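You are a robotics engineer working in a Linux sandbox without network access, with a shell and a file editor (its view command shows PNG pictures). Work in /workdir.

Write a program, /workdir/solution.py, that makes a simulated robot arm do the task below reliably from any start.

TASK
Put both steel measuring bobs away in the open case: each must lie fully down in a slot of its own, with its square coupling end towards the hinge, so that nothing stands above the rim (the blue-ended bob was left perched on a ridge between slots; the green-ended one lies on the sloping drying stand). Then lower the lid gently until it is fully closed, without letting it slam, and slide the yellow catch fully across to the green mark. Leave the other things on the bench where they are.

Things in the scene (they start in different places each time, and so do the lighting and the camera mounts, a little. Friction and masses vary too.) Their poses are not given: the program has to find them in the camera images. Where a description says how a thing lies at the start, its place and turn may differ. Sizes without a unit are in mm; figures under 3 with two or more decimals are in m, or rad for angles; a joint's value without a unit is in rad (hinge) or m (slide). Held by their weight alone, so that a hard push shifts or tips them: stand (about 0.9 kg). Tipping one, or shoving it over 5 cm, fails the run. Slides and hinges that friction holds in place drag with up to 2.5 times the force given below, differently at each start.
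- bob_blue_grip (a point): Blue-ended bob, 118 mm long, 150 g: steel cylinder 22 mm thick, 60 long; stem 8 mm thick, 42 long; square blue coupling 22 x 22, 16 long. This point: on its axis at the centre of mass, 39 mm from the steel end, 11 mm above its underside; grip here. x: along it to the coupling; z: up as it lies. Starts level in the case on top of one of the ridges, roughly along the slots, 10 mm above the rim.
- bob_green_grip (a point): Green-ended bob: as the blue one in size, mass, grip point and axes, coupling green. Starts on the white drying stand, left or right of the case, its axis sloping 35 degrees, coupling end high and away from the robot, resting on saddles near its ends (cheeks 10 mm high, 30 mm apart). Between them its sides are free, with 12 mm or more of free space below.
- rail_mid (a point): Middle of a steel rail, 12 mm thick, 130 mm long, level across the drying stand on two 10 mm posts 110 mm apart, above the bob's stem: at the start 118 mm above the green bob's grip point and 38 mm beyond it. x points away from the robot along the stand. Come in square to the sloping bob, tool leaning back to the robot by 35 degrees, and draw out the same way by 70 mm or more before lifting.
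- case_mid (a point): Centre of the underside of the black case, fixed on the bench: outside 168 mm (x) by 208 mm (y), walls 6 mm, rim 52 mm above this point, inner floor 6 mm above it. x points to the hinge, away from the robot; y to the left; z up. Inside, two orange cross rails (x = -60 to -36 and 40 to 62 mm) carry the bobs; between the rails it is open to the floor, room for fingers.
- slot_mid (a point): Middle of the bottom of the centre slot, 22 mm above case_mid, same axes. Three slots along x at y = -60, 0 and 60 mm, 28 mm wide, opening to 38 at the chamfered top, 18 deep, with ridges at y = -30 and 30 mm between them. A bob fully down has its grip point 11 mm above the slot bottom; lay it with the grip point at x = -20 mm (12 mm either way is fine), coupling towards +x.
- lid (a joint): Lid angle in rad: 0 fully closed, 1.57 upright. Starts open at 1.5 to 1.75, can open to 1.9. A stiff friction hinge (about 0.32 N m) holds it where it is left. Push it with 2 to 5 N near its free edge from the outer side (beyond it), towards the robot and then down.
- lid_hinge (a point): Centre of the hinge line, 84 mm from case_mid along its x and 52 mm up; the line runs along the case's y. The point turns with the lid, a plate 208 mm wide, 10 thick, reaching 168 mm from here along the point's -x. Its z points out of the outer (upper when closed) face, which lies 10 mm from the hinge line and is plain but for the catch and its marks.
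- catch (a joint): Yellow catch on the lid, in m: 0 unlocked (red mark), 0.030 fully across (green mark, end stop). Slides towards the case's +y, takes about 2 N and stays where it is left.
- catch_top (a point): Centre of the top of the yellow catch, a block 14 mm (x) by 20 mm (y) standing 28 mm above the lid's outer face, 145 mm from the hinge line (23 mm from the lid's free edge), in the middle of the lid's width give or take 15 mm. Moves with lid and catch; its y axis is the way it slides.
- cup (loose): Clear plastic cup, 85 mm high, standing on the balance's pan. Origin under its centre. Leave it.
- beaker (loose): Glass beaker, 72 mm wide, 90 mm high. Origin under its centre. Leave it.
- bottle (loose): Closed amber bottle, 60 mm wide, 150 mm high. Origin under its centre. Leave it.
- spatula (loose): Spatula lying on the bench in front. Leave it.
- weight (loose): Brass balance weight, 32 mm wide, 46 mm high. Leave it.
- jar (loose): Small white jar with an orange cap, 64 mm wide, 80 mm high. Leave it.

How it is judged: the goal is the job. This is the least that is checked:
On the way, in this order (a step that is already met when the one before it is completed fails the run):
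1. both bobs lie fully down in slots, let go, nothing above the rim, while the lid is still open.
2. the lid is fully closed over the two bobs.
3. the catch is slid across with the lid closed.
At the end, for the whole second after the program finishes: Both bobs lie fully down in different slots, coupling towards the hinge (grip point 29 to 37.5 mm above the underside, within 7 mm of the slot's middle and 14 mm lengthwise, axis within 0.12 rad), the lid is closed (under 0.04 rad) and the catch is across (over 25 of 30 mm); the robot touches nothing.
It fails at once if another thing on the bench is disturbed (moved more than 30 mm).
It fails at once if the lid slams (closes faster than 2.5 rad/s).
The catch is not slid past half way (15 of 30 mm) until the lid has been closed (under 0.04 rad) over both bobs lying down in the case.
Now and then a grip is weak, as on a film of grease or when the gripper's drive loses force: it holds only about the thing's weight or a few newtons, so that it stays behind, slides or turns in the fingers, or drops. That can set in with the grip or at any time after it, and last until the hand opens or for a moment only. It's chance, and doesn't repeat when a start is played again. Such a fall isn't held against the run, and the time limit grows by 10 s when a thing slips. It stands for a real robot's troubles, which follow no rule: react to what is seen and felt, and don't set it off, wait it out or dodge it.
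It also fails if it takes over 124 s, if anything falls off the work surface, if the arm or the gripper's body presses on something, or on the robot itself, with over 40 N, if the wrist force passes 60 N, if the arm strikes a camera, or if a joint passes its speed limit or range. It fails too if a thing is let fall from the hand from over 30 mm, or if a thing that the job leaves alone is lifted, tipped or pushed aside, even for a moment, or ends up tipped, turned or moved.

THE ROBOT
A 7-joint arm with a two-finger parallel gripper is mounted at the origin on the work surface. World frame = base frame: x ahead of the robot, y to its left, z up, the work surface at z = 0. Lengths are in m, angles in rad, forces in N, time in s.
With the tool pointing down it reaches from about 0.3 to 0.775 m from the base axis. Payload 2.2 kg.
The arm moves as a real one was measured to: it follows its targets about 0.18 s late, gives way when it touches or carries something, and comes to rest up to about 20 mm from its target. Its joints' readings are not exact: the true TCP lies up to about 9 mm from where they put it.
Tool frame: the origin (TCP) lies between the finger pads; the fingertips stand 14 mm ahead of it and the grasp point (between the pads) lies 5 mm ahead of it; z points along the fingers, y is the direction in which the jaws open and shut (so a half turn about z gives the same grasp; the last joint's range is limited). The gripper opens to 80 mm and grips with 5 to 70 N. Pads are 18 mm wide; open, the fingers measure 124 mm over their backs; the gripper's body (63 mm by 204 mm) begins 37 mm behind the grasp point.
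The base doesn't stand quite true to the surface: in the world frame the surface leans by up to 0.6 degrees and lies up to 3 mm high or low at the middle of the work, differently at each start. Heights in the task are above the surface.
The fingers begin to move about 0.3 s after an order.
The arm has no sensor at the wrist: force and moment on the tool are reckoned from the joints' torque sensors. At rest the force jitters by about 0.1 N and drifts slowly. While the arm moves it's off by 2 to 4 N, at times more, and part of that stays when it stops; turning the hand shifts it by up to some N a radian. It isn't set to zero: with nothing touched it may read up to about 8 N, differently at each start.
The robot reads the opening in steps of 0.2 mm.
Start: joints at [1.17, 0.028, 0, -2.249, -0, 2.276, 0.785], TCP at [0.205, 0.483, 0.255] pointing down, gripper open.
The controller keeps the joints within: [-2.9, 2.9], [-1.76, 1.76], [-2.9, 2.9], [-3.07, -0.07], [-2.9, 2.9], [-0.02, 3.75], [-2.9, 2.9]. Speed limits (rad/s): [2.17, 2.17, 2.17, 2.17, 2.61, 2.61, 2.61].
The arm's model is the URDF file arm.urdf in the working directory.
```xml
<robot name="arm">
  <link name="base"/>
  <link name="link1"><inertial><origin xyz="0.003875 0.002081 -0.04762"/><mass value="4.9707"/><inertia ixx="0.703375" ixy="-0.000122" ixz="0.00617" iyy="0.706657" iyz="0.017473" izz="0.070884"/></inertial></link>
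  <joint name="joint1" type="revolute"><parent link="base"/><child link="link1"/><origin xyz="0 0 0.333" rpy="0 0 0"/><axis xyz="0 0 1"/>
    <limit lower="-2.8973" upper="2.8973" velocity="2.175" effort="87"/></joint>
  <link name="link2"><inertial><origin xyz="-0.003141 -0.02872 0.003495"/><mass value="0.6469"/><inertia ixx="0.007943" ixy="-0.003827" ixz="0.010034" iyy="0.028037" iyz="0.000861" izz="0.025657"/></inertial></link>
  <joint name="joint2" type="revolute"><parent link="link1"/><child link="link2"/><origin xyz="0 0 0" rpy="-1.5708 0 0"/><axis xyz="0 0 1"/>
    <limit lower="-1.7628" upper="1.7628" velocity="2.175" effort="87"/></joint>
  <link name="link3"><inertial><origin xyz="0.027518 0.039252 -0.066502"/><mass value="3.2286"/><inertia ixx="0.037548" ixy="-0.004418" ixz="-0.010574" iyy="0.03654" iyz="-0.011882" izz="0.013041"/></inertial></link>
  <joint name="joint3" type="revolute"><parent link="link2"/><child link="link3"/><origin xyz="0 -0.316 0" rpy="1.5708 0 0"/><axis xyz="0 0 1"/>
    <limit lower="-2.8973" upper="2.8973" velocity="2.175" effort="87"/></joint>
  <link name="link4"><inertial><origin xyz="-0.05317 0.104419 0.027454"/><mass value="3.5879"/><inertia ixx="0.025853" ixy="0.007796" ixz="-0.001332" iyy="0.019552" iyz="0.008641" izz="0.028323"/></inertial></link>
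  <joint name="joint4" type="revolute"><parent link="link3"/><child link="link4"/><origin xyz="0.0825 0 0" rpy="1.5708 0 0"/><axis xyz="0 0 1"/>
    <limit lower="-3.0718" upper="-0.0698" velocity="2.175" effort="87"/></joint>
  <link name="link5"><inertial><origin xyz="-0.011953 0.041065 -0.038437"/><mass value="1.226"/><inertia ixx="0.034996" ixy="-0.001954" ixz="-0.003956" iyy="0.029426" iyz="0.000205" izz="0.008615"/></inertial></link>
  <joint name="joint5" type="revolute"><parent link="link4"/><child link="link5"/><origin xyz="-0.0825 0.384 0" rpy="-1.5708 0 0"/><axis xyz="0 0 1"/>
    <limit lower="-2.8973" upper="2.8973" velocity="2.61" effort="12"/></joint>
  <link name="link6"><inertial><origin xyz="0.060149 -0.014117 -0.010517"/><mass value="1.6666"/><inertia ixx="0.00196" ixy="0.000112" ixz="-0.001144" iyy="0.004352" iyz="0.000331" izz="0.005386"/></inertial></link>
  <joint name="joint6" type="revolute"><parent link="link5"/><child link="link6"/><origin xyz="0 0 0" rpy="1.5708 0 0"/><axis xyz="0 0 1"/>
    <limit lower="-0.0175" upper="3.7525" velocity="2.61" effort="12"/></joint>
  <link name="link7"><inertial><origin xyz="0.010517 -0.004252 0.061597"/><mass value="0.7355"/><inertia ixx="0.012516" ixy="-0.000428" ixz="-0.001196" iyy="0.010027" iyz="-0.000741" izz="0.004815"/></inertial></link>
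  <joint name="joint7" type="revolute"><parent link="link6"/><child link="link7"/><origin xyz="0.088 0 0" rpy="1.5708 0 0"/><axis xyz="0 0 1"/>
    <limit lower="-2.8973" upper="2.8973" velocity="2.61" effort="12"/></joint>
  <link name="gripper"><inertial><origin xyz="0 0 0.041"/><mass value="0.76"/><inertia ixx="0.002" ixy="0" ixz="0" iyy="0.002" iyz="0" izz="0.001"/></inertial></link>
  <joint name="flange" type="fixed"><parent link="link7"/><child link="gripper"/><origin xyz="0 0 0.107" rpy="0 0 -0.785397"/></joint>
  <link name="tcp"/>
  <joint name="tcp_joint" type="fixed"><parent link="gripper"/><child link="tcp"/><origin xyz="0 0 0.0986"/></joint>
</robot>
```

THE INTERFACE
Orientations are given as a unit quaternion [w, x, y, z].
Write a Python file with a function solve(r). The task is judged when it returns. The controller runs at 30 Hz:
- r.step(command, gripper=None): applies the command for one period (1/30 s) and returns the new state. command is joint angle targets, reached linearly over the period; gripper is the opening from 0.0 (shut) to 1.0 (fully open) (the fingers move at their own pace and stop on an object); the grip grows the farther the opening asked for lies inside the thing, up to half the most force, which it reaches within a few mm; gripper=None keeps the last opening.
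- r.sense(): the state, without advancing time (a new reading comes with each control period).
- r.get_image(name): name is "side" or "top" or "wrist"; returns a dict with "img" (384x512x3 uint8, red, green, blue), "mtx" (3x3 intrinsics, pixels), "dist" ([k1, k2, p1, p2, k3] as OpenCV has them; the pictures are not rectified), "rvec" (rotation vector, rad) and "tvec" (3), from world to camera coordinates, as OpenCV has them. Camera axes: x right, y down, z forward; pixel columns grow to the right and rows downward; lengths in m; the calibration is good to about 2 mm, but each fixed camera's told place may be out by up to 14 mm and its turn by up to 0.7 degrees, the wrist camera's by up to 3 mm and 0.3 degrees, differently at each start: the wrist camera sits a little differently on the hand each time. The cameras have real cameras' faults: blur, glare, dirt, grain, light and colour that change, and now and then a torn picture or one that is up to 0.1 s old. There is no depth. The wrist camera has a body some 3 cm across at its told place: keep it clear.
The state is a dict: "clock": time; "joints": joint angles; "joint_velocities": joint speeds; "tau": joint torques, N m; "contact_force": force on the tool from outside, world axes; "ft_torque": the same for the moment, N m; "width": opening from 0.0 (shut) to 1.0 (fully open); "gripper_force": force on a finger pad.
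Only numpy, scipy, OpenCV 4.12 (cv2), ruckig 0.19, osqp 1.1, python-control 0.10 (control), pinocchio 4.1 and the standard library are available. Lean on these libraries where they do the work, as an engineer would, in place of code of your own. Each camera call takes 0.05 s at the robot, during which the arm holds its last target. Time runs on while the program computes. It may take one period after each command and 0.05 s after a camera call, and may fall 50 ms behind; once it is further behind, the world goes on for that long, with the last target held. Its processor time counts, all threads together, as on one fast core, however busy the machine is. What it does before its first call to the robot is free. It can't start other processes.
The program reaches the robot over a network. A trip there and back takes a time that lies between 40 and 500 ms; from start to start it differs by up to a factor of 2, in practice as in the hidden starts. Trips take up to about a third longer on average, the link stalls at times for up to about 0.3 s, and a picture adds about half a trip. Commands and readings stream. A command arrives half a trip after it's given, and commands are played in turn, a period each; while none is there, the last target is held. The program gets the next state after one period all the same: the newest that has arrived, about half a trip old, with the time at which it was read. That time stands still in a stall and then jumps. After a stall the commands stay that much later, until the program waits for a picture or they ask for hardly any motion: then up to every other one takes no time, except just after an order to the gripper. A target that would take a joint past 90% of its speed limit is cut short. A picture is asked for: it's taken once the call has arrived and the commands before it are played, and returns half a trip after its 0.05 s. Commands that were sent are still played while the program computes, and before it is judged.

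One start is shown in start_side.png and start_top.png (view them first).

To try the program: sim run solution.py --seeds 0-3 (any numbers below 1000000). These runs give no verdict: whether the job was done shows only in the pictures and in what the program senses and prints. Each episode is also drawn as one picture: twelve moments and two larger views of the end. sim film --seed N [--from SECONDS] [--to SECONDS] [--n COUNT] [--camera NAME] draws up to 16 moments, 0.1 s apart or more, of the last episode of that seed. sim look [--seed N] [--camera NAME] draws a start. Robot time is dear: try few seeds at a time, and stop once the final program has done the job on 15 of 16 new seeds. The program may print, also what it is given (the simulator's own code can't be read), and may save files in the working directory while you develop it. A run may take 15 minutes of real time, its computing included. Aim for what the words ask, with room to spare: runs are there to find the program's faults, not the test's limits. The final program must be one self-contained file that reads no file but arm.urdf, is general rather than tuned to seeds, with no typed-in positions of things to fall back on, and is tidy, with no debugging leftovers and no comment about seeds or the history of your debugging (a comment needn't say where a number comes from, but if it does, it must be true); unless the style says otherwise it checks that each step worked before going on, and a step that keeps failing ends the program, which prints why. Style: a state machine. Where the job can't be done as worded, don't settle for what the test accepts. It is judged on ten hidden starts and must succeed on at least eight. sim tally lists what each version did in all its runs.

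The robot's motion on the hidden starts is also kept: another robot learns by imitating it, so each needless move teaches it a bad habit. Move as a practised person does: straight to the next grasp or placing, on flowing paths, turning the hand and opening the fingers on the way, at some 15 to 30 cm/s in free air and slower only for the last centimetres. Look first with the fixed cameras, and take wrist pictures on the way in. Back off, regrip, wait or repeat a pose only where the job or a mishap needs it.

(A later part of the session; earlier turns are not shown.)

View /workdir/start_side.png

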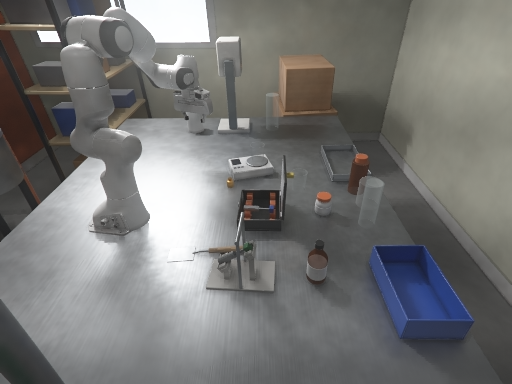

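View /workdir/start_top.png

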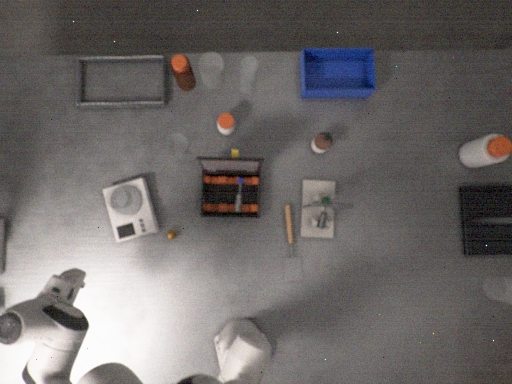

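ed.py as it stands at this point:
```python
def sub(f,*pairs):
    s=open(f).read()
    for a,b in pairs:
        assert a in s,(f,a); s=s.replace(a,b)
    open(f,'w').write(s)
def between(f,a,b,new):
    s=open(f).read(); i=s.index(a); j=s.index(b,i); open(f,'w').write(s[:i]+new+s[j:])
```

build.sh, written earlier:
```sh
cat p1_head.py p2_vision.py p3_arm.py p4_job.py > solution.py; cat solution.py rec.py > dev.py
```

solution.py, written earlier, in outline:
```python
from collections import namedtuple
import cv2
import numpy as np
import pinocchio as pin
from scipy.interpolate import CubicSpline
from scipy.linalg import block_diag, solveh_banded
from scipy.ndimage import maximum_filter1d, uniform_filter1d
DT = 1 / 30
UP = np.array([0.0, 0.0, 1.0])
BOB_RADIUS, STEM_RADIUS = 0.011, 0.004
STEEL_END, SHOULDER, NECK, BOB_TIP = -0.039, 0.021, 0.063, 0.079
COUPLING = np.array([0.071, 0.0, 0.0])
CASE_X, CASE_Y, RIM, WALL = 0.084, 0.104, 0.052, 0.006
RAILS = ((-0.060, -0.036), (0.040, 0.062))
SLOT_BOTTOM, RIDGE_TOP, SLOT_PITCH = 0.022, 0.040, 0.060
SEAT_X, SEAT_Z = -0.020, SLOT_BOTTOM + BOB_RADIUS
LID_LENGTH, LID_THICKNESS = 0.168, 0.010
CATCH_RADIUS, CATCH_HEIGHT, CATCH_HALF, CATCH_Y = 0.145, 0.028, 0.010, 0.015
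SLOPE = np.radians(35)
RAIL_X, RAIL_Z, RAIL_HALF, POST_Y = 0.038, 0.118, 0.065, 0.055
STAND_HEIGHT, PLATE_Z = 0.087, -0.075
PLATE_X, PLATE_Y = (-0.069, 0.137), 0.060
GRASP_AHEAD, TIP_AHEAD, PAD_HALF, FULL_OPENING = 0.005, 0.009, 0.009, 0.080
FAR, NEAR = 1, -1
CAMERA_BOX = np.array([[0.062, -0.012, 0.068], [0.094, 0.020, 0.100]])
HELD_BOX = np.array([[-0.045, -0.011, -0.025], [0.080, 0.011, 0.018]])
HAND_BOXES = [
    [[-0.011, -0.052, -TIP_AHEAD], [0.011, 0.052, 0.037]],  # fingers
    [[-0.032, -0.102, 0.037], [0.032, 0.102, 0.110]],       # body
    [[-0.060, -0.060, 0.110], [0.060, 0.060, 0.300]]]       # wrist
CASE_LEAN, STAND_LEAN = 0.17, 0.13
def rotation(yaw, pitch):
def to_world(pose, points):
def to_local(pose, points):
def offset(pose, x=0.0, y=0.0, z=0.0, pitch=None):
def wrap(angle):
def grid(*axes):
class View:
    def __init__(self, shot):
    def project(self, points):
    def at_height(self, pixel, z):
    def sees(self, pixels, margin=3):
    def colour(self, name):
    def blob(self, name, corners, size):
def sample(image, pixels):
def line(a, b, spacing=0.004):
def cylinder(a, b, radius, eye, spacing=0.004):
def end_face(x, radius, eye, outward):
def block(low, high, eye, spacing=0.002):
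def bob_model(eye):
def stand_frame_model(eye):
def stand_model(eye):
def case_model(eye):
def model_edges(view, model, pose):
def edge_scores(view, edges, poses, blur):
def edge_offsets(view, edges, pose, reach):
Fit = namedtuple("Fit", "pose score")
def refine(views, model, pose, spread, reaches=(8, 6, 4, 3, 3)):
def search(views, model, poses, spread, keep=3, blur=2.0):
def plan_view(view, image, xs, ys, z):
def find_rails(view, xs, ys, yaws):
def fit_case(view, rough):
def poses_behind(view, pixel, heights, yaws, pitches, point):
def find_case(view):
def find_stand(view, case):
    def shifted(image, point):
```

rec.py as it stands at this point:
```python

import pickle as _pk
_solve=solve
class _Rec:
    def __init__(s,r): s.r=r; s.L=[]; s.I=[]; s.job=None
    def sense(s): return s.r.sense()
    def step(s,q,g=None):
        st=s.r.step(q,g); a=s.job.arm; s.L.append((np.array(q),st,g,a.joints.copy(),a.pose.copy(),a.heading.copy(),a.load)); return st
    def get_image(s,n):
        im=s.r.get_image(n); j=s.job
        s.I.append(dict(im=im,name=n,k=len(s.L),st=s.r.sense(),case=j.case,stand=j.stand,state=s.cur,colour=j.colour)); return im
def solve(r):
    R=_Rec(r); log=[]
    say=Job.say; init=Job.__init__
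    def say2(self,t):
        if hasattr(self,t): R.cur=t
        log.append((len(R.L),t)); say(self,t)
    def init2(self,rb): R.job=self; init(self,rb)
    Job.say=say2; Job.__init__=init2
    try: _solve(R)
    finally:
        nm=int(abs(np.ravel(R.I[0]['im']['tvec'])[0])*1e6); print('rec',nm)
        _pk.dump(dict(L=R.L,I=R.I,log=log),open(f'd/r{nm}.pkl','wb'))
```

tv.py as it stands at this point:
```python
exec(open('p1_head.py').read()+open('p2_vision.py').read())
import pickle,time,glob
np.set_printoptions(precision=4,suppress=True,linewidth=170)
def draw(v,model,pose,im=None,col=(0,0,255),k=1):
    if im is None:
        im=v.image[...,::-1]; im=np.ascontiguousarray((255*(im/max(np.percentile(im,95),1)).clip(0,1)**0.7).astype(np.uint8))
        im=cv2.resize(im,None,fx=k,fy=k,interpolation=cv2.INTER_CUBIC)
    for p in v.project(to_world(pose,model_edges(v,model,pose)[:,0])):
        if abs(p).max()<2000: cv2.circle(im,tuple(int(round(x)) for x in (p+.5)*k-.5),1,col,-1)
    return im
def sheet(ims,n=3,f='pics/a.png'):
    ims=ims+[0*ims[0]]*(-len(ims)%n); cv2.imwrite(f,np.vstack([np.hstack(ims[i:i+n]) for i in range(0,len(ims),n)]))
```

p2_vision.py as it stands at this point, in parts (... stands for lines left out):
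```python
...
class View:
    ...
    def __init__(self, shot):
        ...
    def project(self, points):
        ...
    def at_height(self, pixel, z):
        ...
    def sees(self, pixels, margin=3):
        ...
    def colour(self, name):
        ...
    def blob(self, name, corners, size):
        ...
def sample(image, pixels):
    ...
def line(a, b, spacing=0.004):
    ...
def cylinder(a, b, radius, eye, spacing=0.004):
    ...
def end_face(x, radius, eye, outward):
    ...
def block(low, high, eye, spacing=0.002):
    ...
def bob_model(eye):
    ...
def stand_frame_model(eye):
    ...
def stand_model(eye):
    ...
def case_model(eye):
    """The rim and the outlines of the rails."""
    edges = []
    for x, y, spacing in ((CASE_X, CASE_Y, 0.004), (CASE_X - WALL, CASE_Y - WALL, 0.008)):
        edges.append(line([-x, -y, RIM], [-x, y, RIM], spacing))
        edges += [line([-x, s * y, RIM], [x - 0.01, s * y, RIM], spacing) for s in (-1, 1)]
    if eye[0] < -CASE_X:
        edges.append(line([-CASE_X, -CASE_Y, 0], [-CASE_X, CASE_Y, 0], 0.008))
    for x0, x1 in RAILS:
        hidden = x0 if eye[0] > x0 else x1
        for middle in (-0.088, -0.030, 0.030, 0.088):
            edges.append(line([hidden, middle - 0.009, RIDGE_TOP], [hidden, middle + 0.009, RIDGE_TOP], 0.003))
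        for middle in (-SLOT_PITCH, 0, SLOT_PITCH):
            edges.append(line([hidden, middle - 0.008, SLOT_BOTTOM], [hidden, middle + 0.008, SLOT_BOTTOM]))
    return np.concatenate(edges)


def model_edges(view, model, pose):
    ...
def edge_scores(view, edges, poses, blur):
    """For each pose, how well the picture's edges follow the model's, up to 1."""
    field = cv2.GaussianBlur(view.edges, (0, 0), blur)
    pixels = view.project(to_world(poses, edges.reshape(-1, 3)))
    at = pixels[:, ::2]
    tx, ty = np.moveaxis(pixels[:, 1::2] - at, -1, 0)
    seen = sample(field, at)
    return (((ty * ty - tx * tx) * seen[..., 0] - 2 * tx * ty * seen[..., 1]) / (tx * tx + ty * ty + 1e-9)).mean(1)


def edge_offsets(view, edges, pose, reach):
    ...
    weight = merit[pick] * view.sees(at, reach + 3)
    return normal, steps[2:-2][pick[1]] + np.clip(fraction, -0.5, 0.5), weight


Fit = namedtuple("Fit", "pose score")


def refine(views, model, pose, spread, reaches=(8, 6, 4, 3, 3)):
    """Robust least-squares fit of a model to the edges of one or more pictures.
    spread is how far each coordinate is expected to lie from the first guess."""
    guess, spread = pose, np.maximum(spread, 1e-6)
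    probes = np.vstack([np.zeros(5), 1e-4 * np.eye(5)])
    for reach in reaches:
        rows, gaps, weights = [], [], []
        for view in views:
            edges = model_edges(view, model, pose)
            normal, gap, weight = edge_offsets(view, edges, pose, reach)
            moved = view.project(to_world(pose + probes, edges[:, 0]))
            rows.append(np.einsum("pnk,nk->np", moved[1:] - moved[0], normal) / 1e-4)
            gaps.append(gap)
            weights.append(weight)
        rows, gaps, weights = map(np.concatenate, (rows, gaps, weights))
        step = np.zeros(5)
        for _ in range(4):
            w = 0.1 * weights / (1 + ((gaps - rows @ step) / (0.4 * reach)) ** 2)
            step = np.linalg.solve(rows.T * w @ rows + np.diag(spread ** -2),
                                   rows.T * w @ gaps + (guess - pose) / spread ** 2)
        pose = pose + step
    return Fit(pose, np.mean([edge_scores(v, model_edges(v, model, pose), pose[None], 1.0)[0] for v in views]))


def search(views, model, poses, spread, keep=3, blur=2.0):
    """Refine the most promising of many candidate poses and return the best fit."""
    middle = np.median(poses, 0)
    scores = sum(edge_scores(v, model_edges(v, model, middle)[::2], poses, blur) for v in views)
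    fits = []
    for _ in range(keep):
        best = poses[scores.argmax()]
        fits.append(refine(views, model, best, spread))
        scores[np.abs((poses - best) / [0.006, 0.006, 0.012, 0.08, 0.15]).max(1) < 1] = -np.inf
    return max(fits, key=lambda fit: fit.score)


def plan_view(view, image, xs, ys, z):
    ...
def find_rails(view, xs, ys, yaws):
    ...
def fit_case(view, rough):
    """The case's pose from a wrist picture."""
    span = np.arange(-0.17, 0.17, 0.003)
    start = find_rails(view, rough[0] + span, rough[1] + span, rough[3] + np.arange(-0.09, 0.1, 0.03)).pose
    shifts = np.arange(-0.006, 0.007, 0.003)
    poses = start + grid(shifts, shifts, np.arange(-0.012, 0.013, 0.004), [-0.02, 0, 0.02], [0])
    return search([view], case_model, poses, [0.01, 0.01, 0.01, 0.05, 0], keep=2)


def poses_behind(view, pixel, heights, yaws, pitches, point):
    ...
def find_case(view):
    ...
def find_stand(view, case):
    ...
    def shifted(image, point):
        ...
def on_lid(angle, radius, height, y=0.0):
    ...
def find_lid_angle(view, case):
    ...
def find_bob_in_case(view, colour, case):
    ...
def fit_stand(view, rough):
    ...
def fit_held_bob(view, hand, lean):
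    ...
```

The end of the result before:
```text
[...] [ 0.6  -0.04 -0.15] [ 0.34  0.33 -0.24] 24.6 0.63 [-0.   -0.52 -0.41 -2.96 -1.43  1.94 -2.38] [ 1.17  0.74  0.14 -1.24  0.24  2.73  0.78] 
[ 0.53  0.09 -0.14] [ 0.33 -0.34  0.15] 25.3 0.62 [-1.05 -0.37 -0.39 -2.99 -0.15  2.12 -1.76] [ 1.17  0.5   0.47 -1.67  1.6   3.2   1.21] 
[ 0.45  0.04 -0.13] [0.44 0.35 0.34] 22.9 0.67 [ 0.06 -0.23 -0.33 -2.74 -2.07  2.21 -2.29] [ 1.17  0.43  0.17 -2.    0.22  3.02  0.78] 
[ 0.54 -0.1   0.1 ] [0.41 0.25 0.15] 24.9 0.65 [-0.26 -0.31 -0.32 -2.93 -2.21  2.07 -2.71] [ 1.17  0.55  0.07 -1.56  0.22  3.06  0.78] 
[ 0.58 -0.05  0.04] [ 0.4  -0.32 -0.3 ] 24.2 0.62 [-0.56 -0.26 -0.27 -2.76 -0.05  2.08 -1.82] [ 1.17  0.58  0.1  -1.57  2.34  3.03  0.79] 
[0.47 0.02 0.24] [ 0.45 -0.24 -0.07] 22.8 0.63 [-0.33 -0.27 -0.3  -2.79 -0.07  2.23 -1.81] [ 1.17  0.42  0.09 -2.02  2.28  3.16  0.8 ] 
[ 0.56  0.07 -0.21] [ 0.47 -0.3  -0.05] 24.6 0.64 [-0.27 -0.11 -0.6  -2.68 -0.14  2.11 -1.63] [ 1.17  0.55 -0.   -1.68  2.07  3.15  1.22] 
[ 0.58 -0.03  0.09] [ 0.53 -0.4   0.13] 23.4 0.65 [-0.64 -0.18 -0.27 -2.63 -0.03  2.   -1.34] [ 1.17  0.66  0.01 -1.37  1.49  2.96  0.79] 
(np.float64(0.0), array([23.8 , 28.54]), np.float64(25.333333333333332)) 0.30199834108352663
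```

```bash
cd /workdir; sim run dev.py --seeds 0-1
```

```text
seed 0: ran (32.47 s, 0.58 s of it while the program computed)
  peaks (forces smoothed over 0.04 s; joint_speed as a share of its limit): {'wrist_N': 23.14, 'joint_speed': 0.61}
  printed:
      0.0 s  survey
      0.0 s  case [ 0.468 -0.12   0.    -0.22   0.   ], stand [ 0.444  0.376  0.087 -0.18   0.   ], lid 1.53
      0.0 s  inspect
      3.7 s    case Fit(pose=array([ 4.72921147e-01, -1.15715194e-01,  8.40605319e-03, -2.06435895e-01,
            8.46427005e-11]), score=np.float64(0.5202643416955768))
      3.7 s    blue Fit(pose=array([ 4.43094933e-01, -1.46044384e-01,  5.74432751e-02, -1.49491114e-01,
           -5.35975041e-12]), score=np.float64(0.5487268066288832))
      3.7 s    off seat -1: [-3.  24.2 16.  56.9 -0. ]
      3.7 s  grasp
      5.9 s    grip 0.0210 35.0 err [-2.7  0.6  0.2] [-0.002 -0.005]
      5.9 s  carry
      5.9 s  place
      8.2 s    release err [-2.5 -2.4 -1.8] [-0.002 -0.004]
      8.2 s  inspect
      9.9 s    case Fit(pose=array([ 4.73139142e-01, -1.15546633e-01,  9.53369908e-03, -2.06506765e-01,
            7.20696646e-11]), score=np.float64(0.5399872648362238))
      9.9 s    blue Fit(pose=array([ 4.52773294e-01, -1.15219426e-01,  4.25189761e-02, -1.98329497e-01,
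            3.96255317e-12]), score=np.float64(0.6577160995468591))
      9.9 s    off seat 0: [-0.  -3.9 -0.   8.2  0. ]
      9.9 s  view_stand
     12.8 s    stand Fit(pose=array([ 4.35679520e-01,  3.75437181e-01,  9.94556673e-02, -1.71325592e-01,
            1.77435286e-11]), score=np.float64(0.36611443059203924))
     12.8 s  grasp
     14.8 s    grip 0.0212 35.0 err [-0.7 -1.   0.1] [-0.001 -0.005]
     14.8 s  carry
     18.2 s    held [ 0.0026 -0.0013  0.0116 -0.0073  0.5994] 0.38
     18.2 s  place
     20.4 s    release err [-2.  -2.3  0.1] [-0.002 -0.003]
     20.4 s  inspect
     22.1 s    case Fit(pose=array([ 4.73066641e-01, -1.15864239e-01,  9.08639831e-03, -2.06125863e-01,
            7.91290304e-11]), score=np.float64(0.5228703340766117))
     22.1 s    blue Fit(pose=array([ 4.52015850e-01, -1.14833631e-01,  4.37073630e-02, -1.99857258e-01,
            2.46074382e-12]), score=np.float64(0.6578823646174751))
     22.1 s    off seat 0: [-0.8 -3.3  1.6  6.3  0. ]
     22.1 s    green Fit(pose=array([ 4.65838896e-01, -5.68165553e-02,  4.39322342e-02, -1.92330982e-01,
            1.02525414e-11]), score=np.float64(0.7104152199005752))
     22.1 s    off seat 1: [ 0.8 -3.7  1.8 13.8  0. ]
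     22.1 s  close_lid
     26.9 s    lid err [-5.   2.6 -3.9] [-6.   1.1 12.7]
     26.9 s  latch
     29.3 s    catch err [-2.1 -5.1  0.6] [  3.9 -13.8 -13.5]
    rec 26752
seed 1: ran (33.21 s, 0.41 s of it while the program computed)
  peaks (forces smoothed over 0.04 s; joint_speed as a share of its limit): {'wrist_N': 16.53, 'joint_speed': 0.61}
  printed:
      0.0 s  survey
      0.0 s  case [0.544 0.132 0.    0.18  0.   ], stand [ 0.368 -0.32   0.087  0.12   0.   ], lid 1.73
      0.0 s  inspect
      3.3 s    case Fit(pose=array([5.63609872e-01, 1.15072772e-01, 5.44912865e-03, 2.03675928e-01,
           2.02151879e-11]), score=np.float64(0.8181113115924546))
      3.3 s    blue Fit(pose=array([ 5.53064278e-01,  8.25677836e-02,  5.71466349e-02,  1.39997168e-01,
           -1.45834889e-12]), score=np.float64(0.5945978738622273))
      3.3 s    off seat 0: [  3.1 -29.7  18.7 -63.7  -0. ]
      3.3 s  grasp
      5.5 s    grip 0.0214 13.1 err [-1.3 -0.1  0.3] [-0.002 -0.001]
      5.5 s  carry
      5.5 s  place
      7.8 s    release err [-1.  -0.3 -0. ] [-0.001  0.   ]
      7.8 s  inspect
      9.6 s    case Fit(pose=array([5.63710582e-01, 1.14289561e-01, 5.41587527e-03, 2.03851761e-01,
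           1.62305675e-11]), score=np.float64(0.8459553602765982))
      9.6 s    blue Fit(pose=array([ 5.46782793e-01,  1.11912548e-01,  3.98202294e-02,  1.89615244e-01,
           -2.67481377e-12]), score=np.float64(0.6879232118409074))
      9.6 s    off seat 0: [  2.9   1.1   1.4 -14.2  -0. ]
      9.6 s  view_stand
     12.7 s    stand Fit(pose=array([ 3.73030819e-01, -3.47475971e-01,  8.71595963e-02,  1.40107507e-01,
           -4.30329405e-11]), score=np.float64(0.4816045718635455))
     12.7 s  grasp
     14.8 s    grip 0.0212 35.0 err [ 2.3  3.3 -0.1] [ 0.003 -0.003]
     14.8 s  carry
     18.6 s    held [ 0.0015 -0.0009 -0.0037 -0.0042  0.1949] 0.53
     18.6 s  place
     20.8 s    release err [-1.  -0.1 -1.3] [-0.001  0.001]
     20.8 s  inspect
     22.6 s    case Fit(pose=array([ 5.65101418e-01,  1.17608825e-01, -2.05976923e-03,  2.04771298e-01,
            5.42235686e-11]), score=np.float64(0.5742023954694161))
     22.6 s    blue Fit(pose=array([ 5.46783277e-01,  1.11605234e-01,  3.97779233e-02,  1.94301127e-01,
           -5.88009133e-12]), score=np.float64(0.6980575204680558))
     22.6 s    off seat 0: [  0.8  -2.2   8.8 -10.5  -0. ]
     22.6 s    green Fit(pose=array([ 5.57754229e-01,  5.30702187e-02,  3.93475462e-02,  1.94987903e-01,
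           -9.60972238e-12]), score=np.float64(0.6446048972886963))
     22.6 s    off seat -1: [-0.3 -1.7  8.4 -9.8 -0. ]
     22.6 s  close_lid
     27.6 s    lid err [2.8 0.9 5.6] [-2.4  1.2 12.7]
     27.6 s  latch
     30.0 s    catch err [-0.3 -2.4  0.2] [  4.5  -9.1 -12.6]
    rec 191
seed 0 drawn, picture: /workdir/pics/film_20_0.png
seed 1 drawn, picture: /workdir/pics/film_20_1.png
2 run
```

```bash
cd /workdir; cat > show.py <<'E'
from solution import *
import pickle,sys,time,glob
np.set_printoptions(precision=4,suppress=True,linewidth=170)
exec('def draw'+open('tv.py').read().split('def draw')[1])
def load(nm): return pickle.load(open(f'd/r{nm}.pkl','rb'))
class Fk:
    def sense(s): return dict(joints=np.array([1.17,0.028,0,-2.249,0,2.276,0.785]))
A=Arm(Fk())
def side_of(I):
    v=View(I['im']); A.face(FAR); h=A.pose_of(I['st']['joints']); return FAR if np.cos(h[3])>0 else NEAR
if __name__=='__main__':
  ims=[]
  for nm in sys.argv[1:]:
    for I in load(nm)['I'][1:]:
        v=View(I['im']); A.face(side_of(I)); h=A.pose_of(I['st']['joints'])
        if I['state']=='inspect':
            c=fit_case(v,I['case']); im=draw(v,case_model,c.pose)
            for col in ('blue','green'):
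                b=find_bob_in_case(v,col,c.pose)
                if b: draw(v,bob_model,b.pose,im,(0,255,0))
        elif I['state']=='view_stand': im=draw(v,stand_model,fit_stand(v,I['stand']).pose)
        elif I['state']=='carry': im=draw(v,bob_model,h-[0,0,0,0,STAND_LEAN*(A.side==FAR)])
        else: im=draw(v,case_model,I['case'])
        ims.append(im)
  sheet(ims)
E
python3 show.py 26752 191
```

View /workdir/pics/a.png

View /workdir/pics/film_20_0.png

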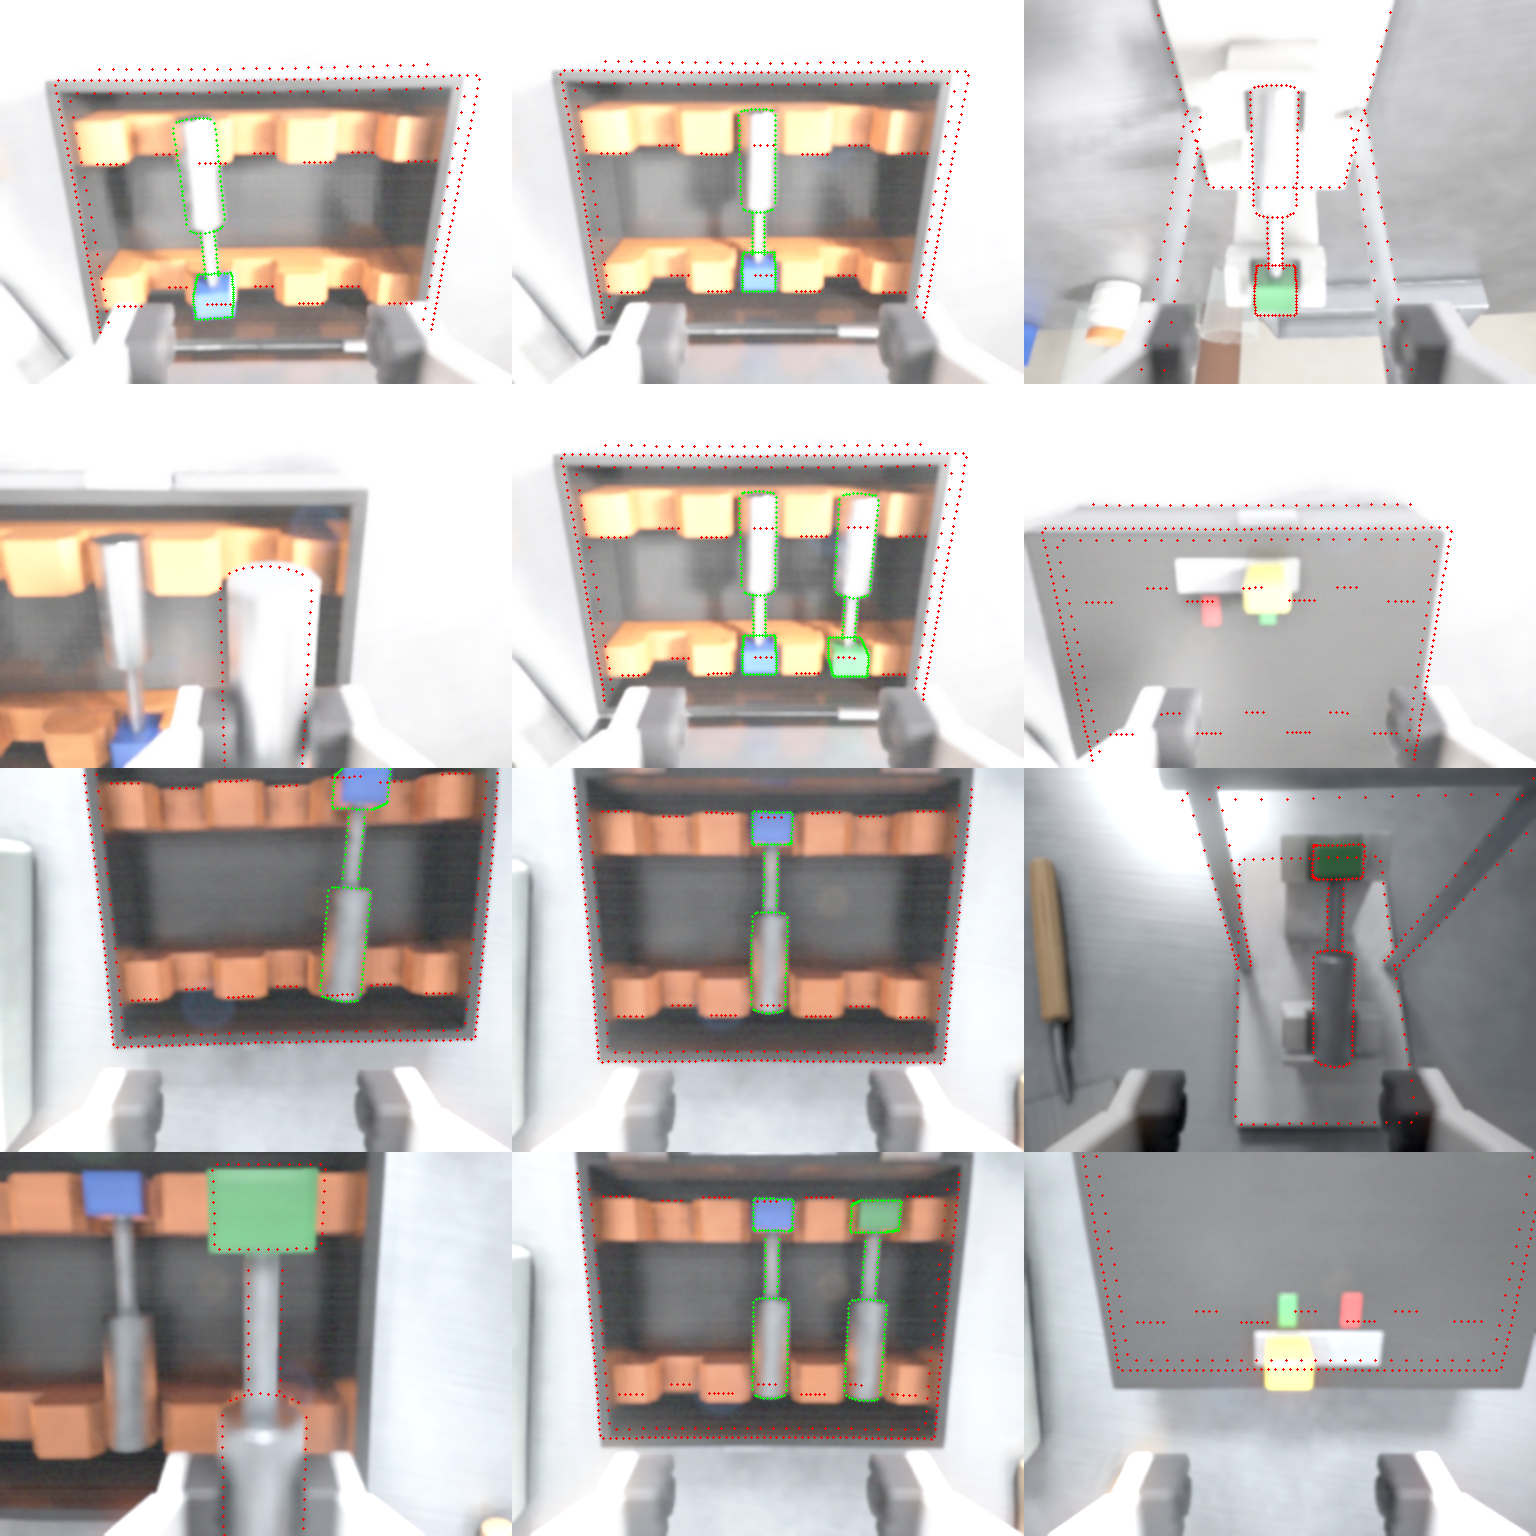

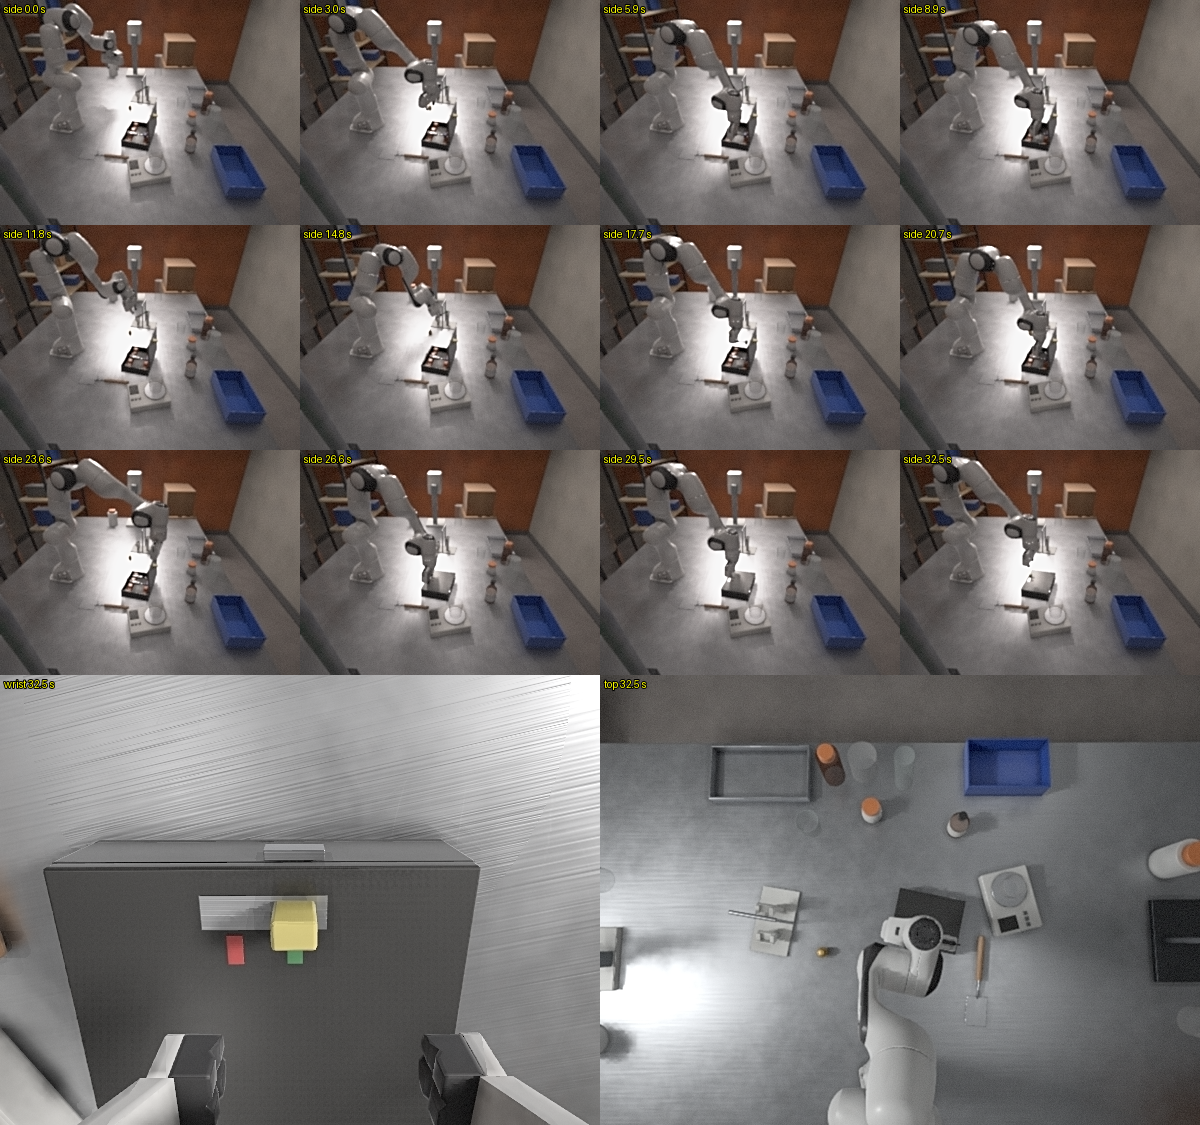

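```bash
cd /workdir; python3 - <<'E'
from ed import *
sub('p2_vision.py',("""    if eye[0] < -CASE_X:
        edges.append(line([-CASE_X, -CASE_Y, 0], [-CASE_X, CASE_Y, 0], 0.008))
""",""),
("""    return (((ty * ty - tx * tx) * seen[..., 0] - 2 * tx * ty * seen[..., 1]) / (tx * tx + ty * ty + 1e-9)).mean(1)
""","""    agreement = ((ty * ty - tx * tx) * seen[..., 0] - 2 * tx * ty * seen[..., 1]) / (tx * tx + ty * ty + 1e-9)
    return agreement.sum(1) / np.maximum(view.sees(at, 0).sum(1), 0.3 * len(edges))
"""),
("def search(views, model, poses, spread, keep=3, blur=2.0):","def search(views, model, poses, spread, keep=3, blur=2.0, reaches=(8, 6, 4, 3, 3)):"),
("def refine(views, model, pose, spread, reaches=(8, 6, 4, 3, 3)):","def refine(views, model, pose, spread, reaches):"),
("refine(views, model, best, spread)","refine(views, model, best, spread, reaches)"),
("""    shifts = np.arange(-0.006, 0.007, 0.003)
    poses = start + grid(shifts, shifts, np.arange(-0.012, 0.013, 0.004), [-0.02, 0, 0.02], [0])
    return search([view], case_model, poses, [0.01, 0.01, 0.01, 0.05, 0], keep=2)
""","""    spread = [0.01, 0.01, 0.01, 0.05, 0]
    shifts = np.arange(-0.008, 0.009, 0.004)
    poses = start + grid(shifts, shifts, 1.5 * shifts, [-0.025, 0, 0.025], [0])
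    first = search([view], case_model, poses, spread, keep=1, blur=3.0)
    # The rim's inner edge is easily taken for its outer one: try a wall's width around.
    shifts = np.arange(-0.006, 0.0061, 0.0015)
    poses = first.pose + grid(shifts, shifts, np.arange(-0.015, 0.016, 0.003), [0], [0])
    return search([view], case_model, poses, spread, keep=2, blur=1.0, reaches=(4, 3, 3))
"""))
E
sh build.sh
cat > fitall.py <<'E'
from show import *
for nm in sys.argv[1:]:
    for I in load(nm)['I'][1:]:
        v=View(I['im']); A.face(side_of(I)); h=A.pose_of(I['st']['joints']); t=time.time()
        if I['state']=='inspect': c=fit_case(v,I['case']); print(nm,c.pose,round(c.score,2),round(time.time()-t,3))
        if I['state']=='carry':
            l=STAND_LEAN*(A.side==FAR); c=fit_held_bob(v,h,l); print(nm,'held',to_local(c.pose,h[:3]),(h-c.pose)[3:]-[0,l],round(c.score,2),round(time.time()-t,3))
E
python3 fitall.py 26752 191
cat > plot.py <<'E'
from show import *
import matplotlib; matplotlib.use('Agg'); import matplotlib.pyplot as plt
n=len(sys.argv)-1; f,ax=plt.subplots(4*n,1,figsize=(18,7.5*n))
for k,nm in enumerate(sys.argv[1:]):
    d=load(nm); L=d['L']; a=ax[4*k:]; A.face(side_of(d['I'][1]))
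    t=np.array([l[1]['clock'] for l in L]); P=np.array([A.pose_of(l[1]['joints']) for l in L]); R=np.array([l[4] for l in L])
    V=np.array([A.kinematics(l[1]['joints'])[2][:3]@l[1]['joint_velocities'] for l in L])
    a[0].plot(t,np.linalg.norm(V,axis=1),'k'); a[0].plot(t,P[:,2])
    for i,s in d['log']:
        if ' ' not in s: a[0].text(t[min(i,len(t)-1)],.3,s)
    e=[]
    for i in range(len(L)):
        S=R[max(i-30,0):i+1,:3]; S=np.stack([np.interp(np.linspace(0,len(S)-1,600),np.arange(len(S)),c) for c in S.T],1); D=P[i,:3]-S; e.append(D[np.linalg.norm(D,axis=1).argmin()])
    a[1].plot(t,np.array(e)*1e3); a[1].set_ylim(-12,12)
    a[2].plot(t,[l[1]['contact_force'] for l in L])
    a[3].plot(t,[l[1]['width']*80 for l in L]); a[3].plot(t,[l[1]['gripper_force'] for l in L])
for a in ax: a.grid()
plt.tight_layout(); plt.savefig('pics/b.png',dpi=85)
E
python3 plot.py 26752 191
```

View /workdir/pics/b.png

```text
26752 [ 0.4718 -0.1217  0.008  -0.2067  0.    ] 0.78 0.142
26752 [ 0.472  -0.122   0.0084 -0.2064  0.    ] 0.83 0.13
26752 held [ 0.0039 -0.0008 -0.0039] [0.0003 0.0671] 0.57 0.109
26752 [ 0.4719 -0.122   0.0082 -0.2059  0.    ] 0.79 0.108
191 [0.5636 0.1151 0.0054 0.2036 0.    ] 0.84 0.123
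191 [0.5637 0.1143 0.0054 0.2038 0.    ] 0.85 0.11
191 held [ 0.0015 -0.0009 -0.0037] [-0.0042  0.0649] 0.66 0.1
191 [0.5638 0.1143 0.0054 0.2037 0.    ] 0.81 0.117
```

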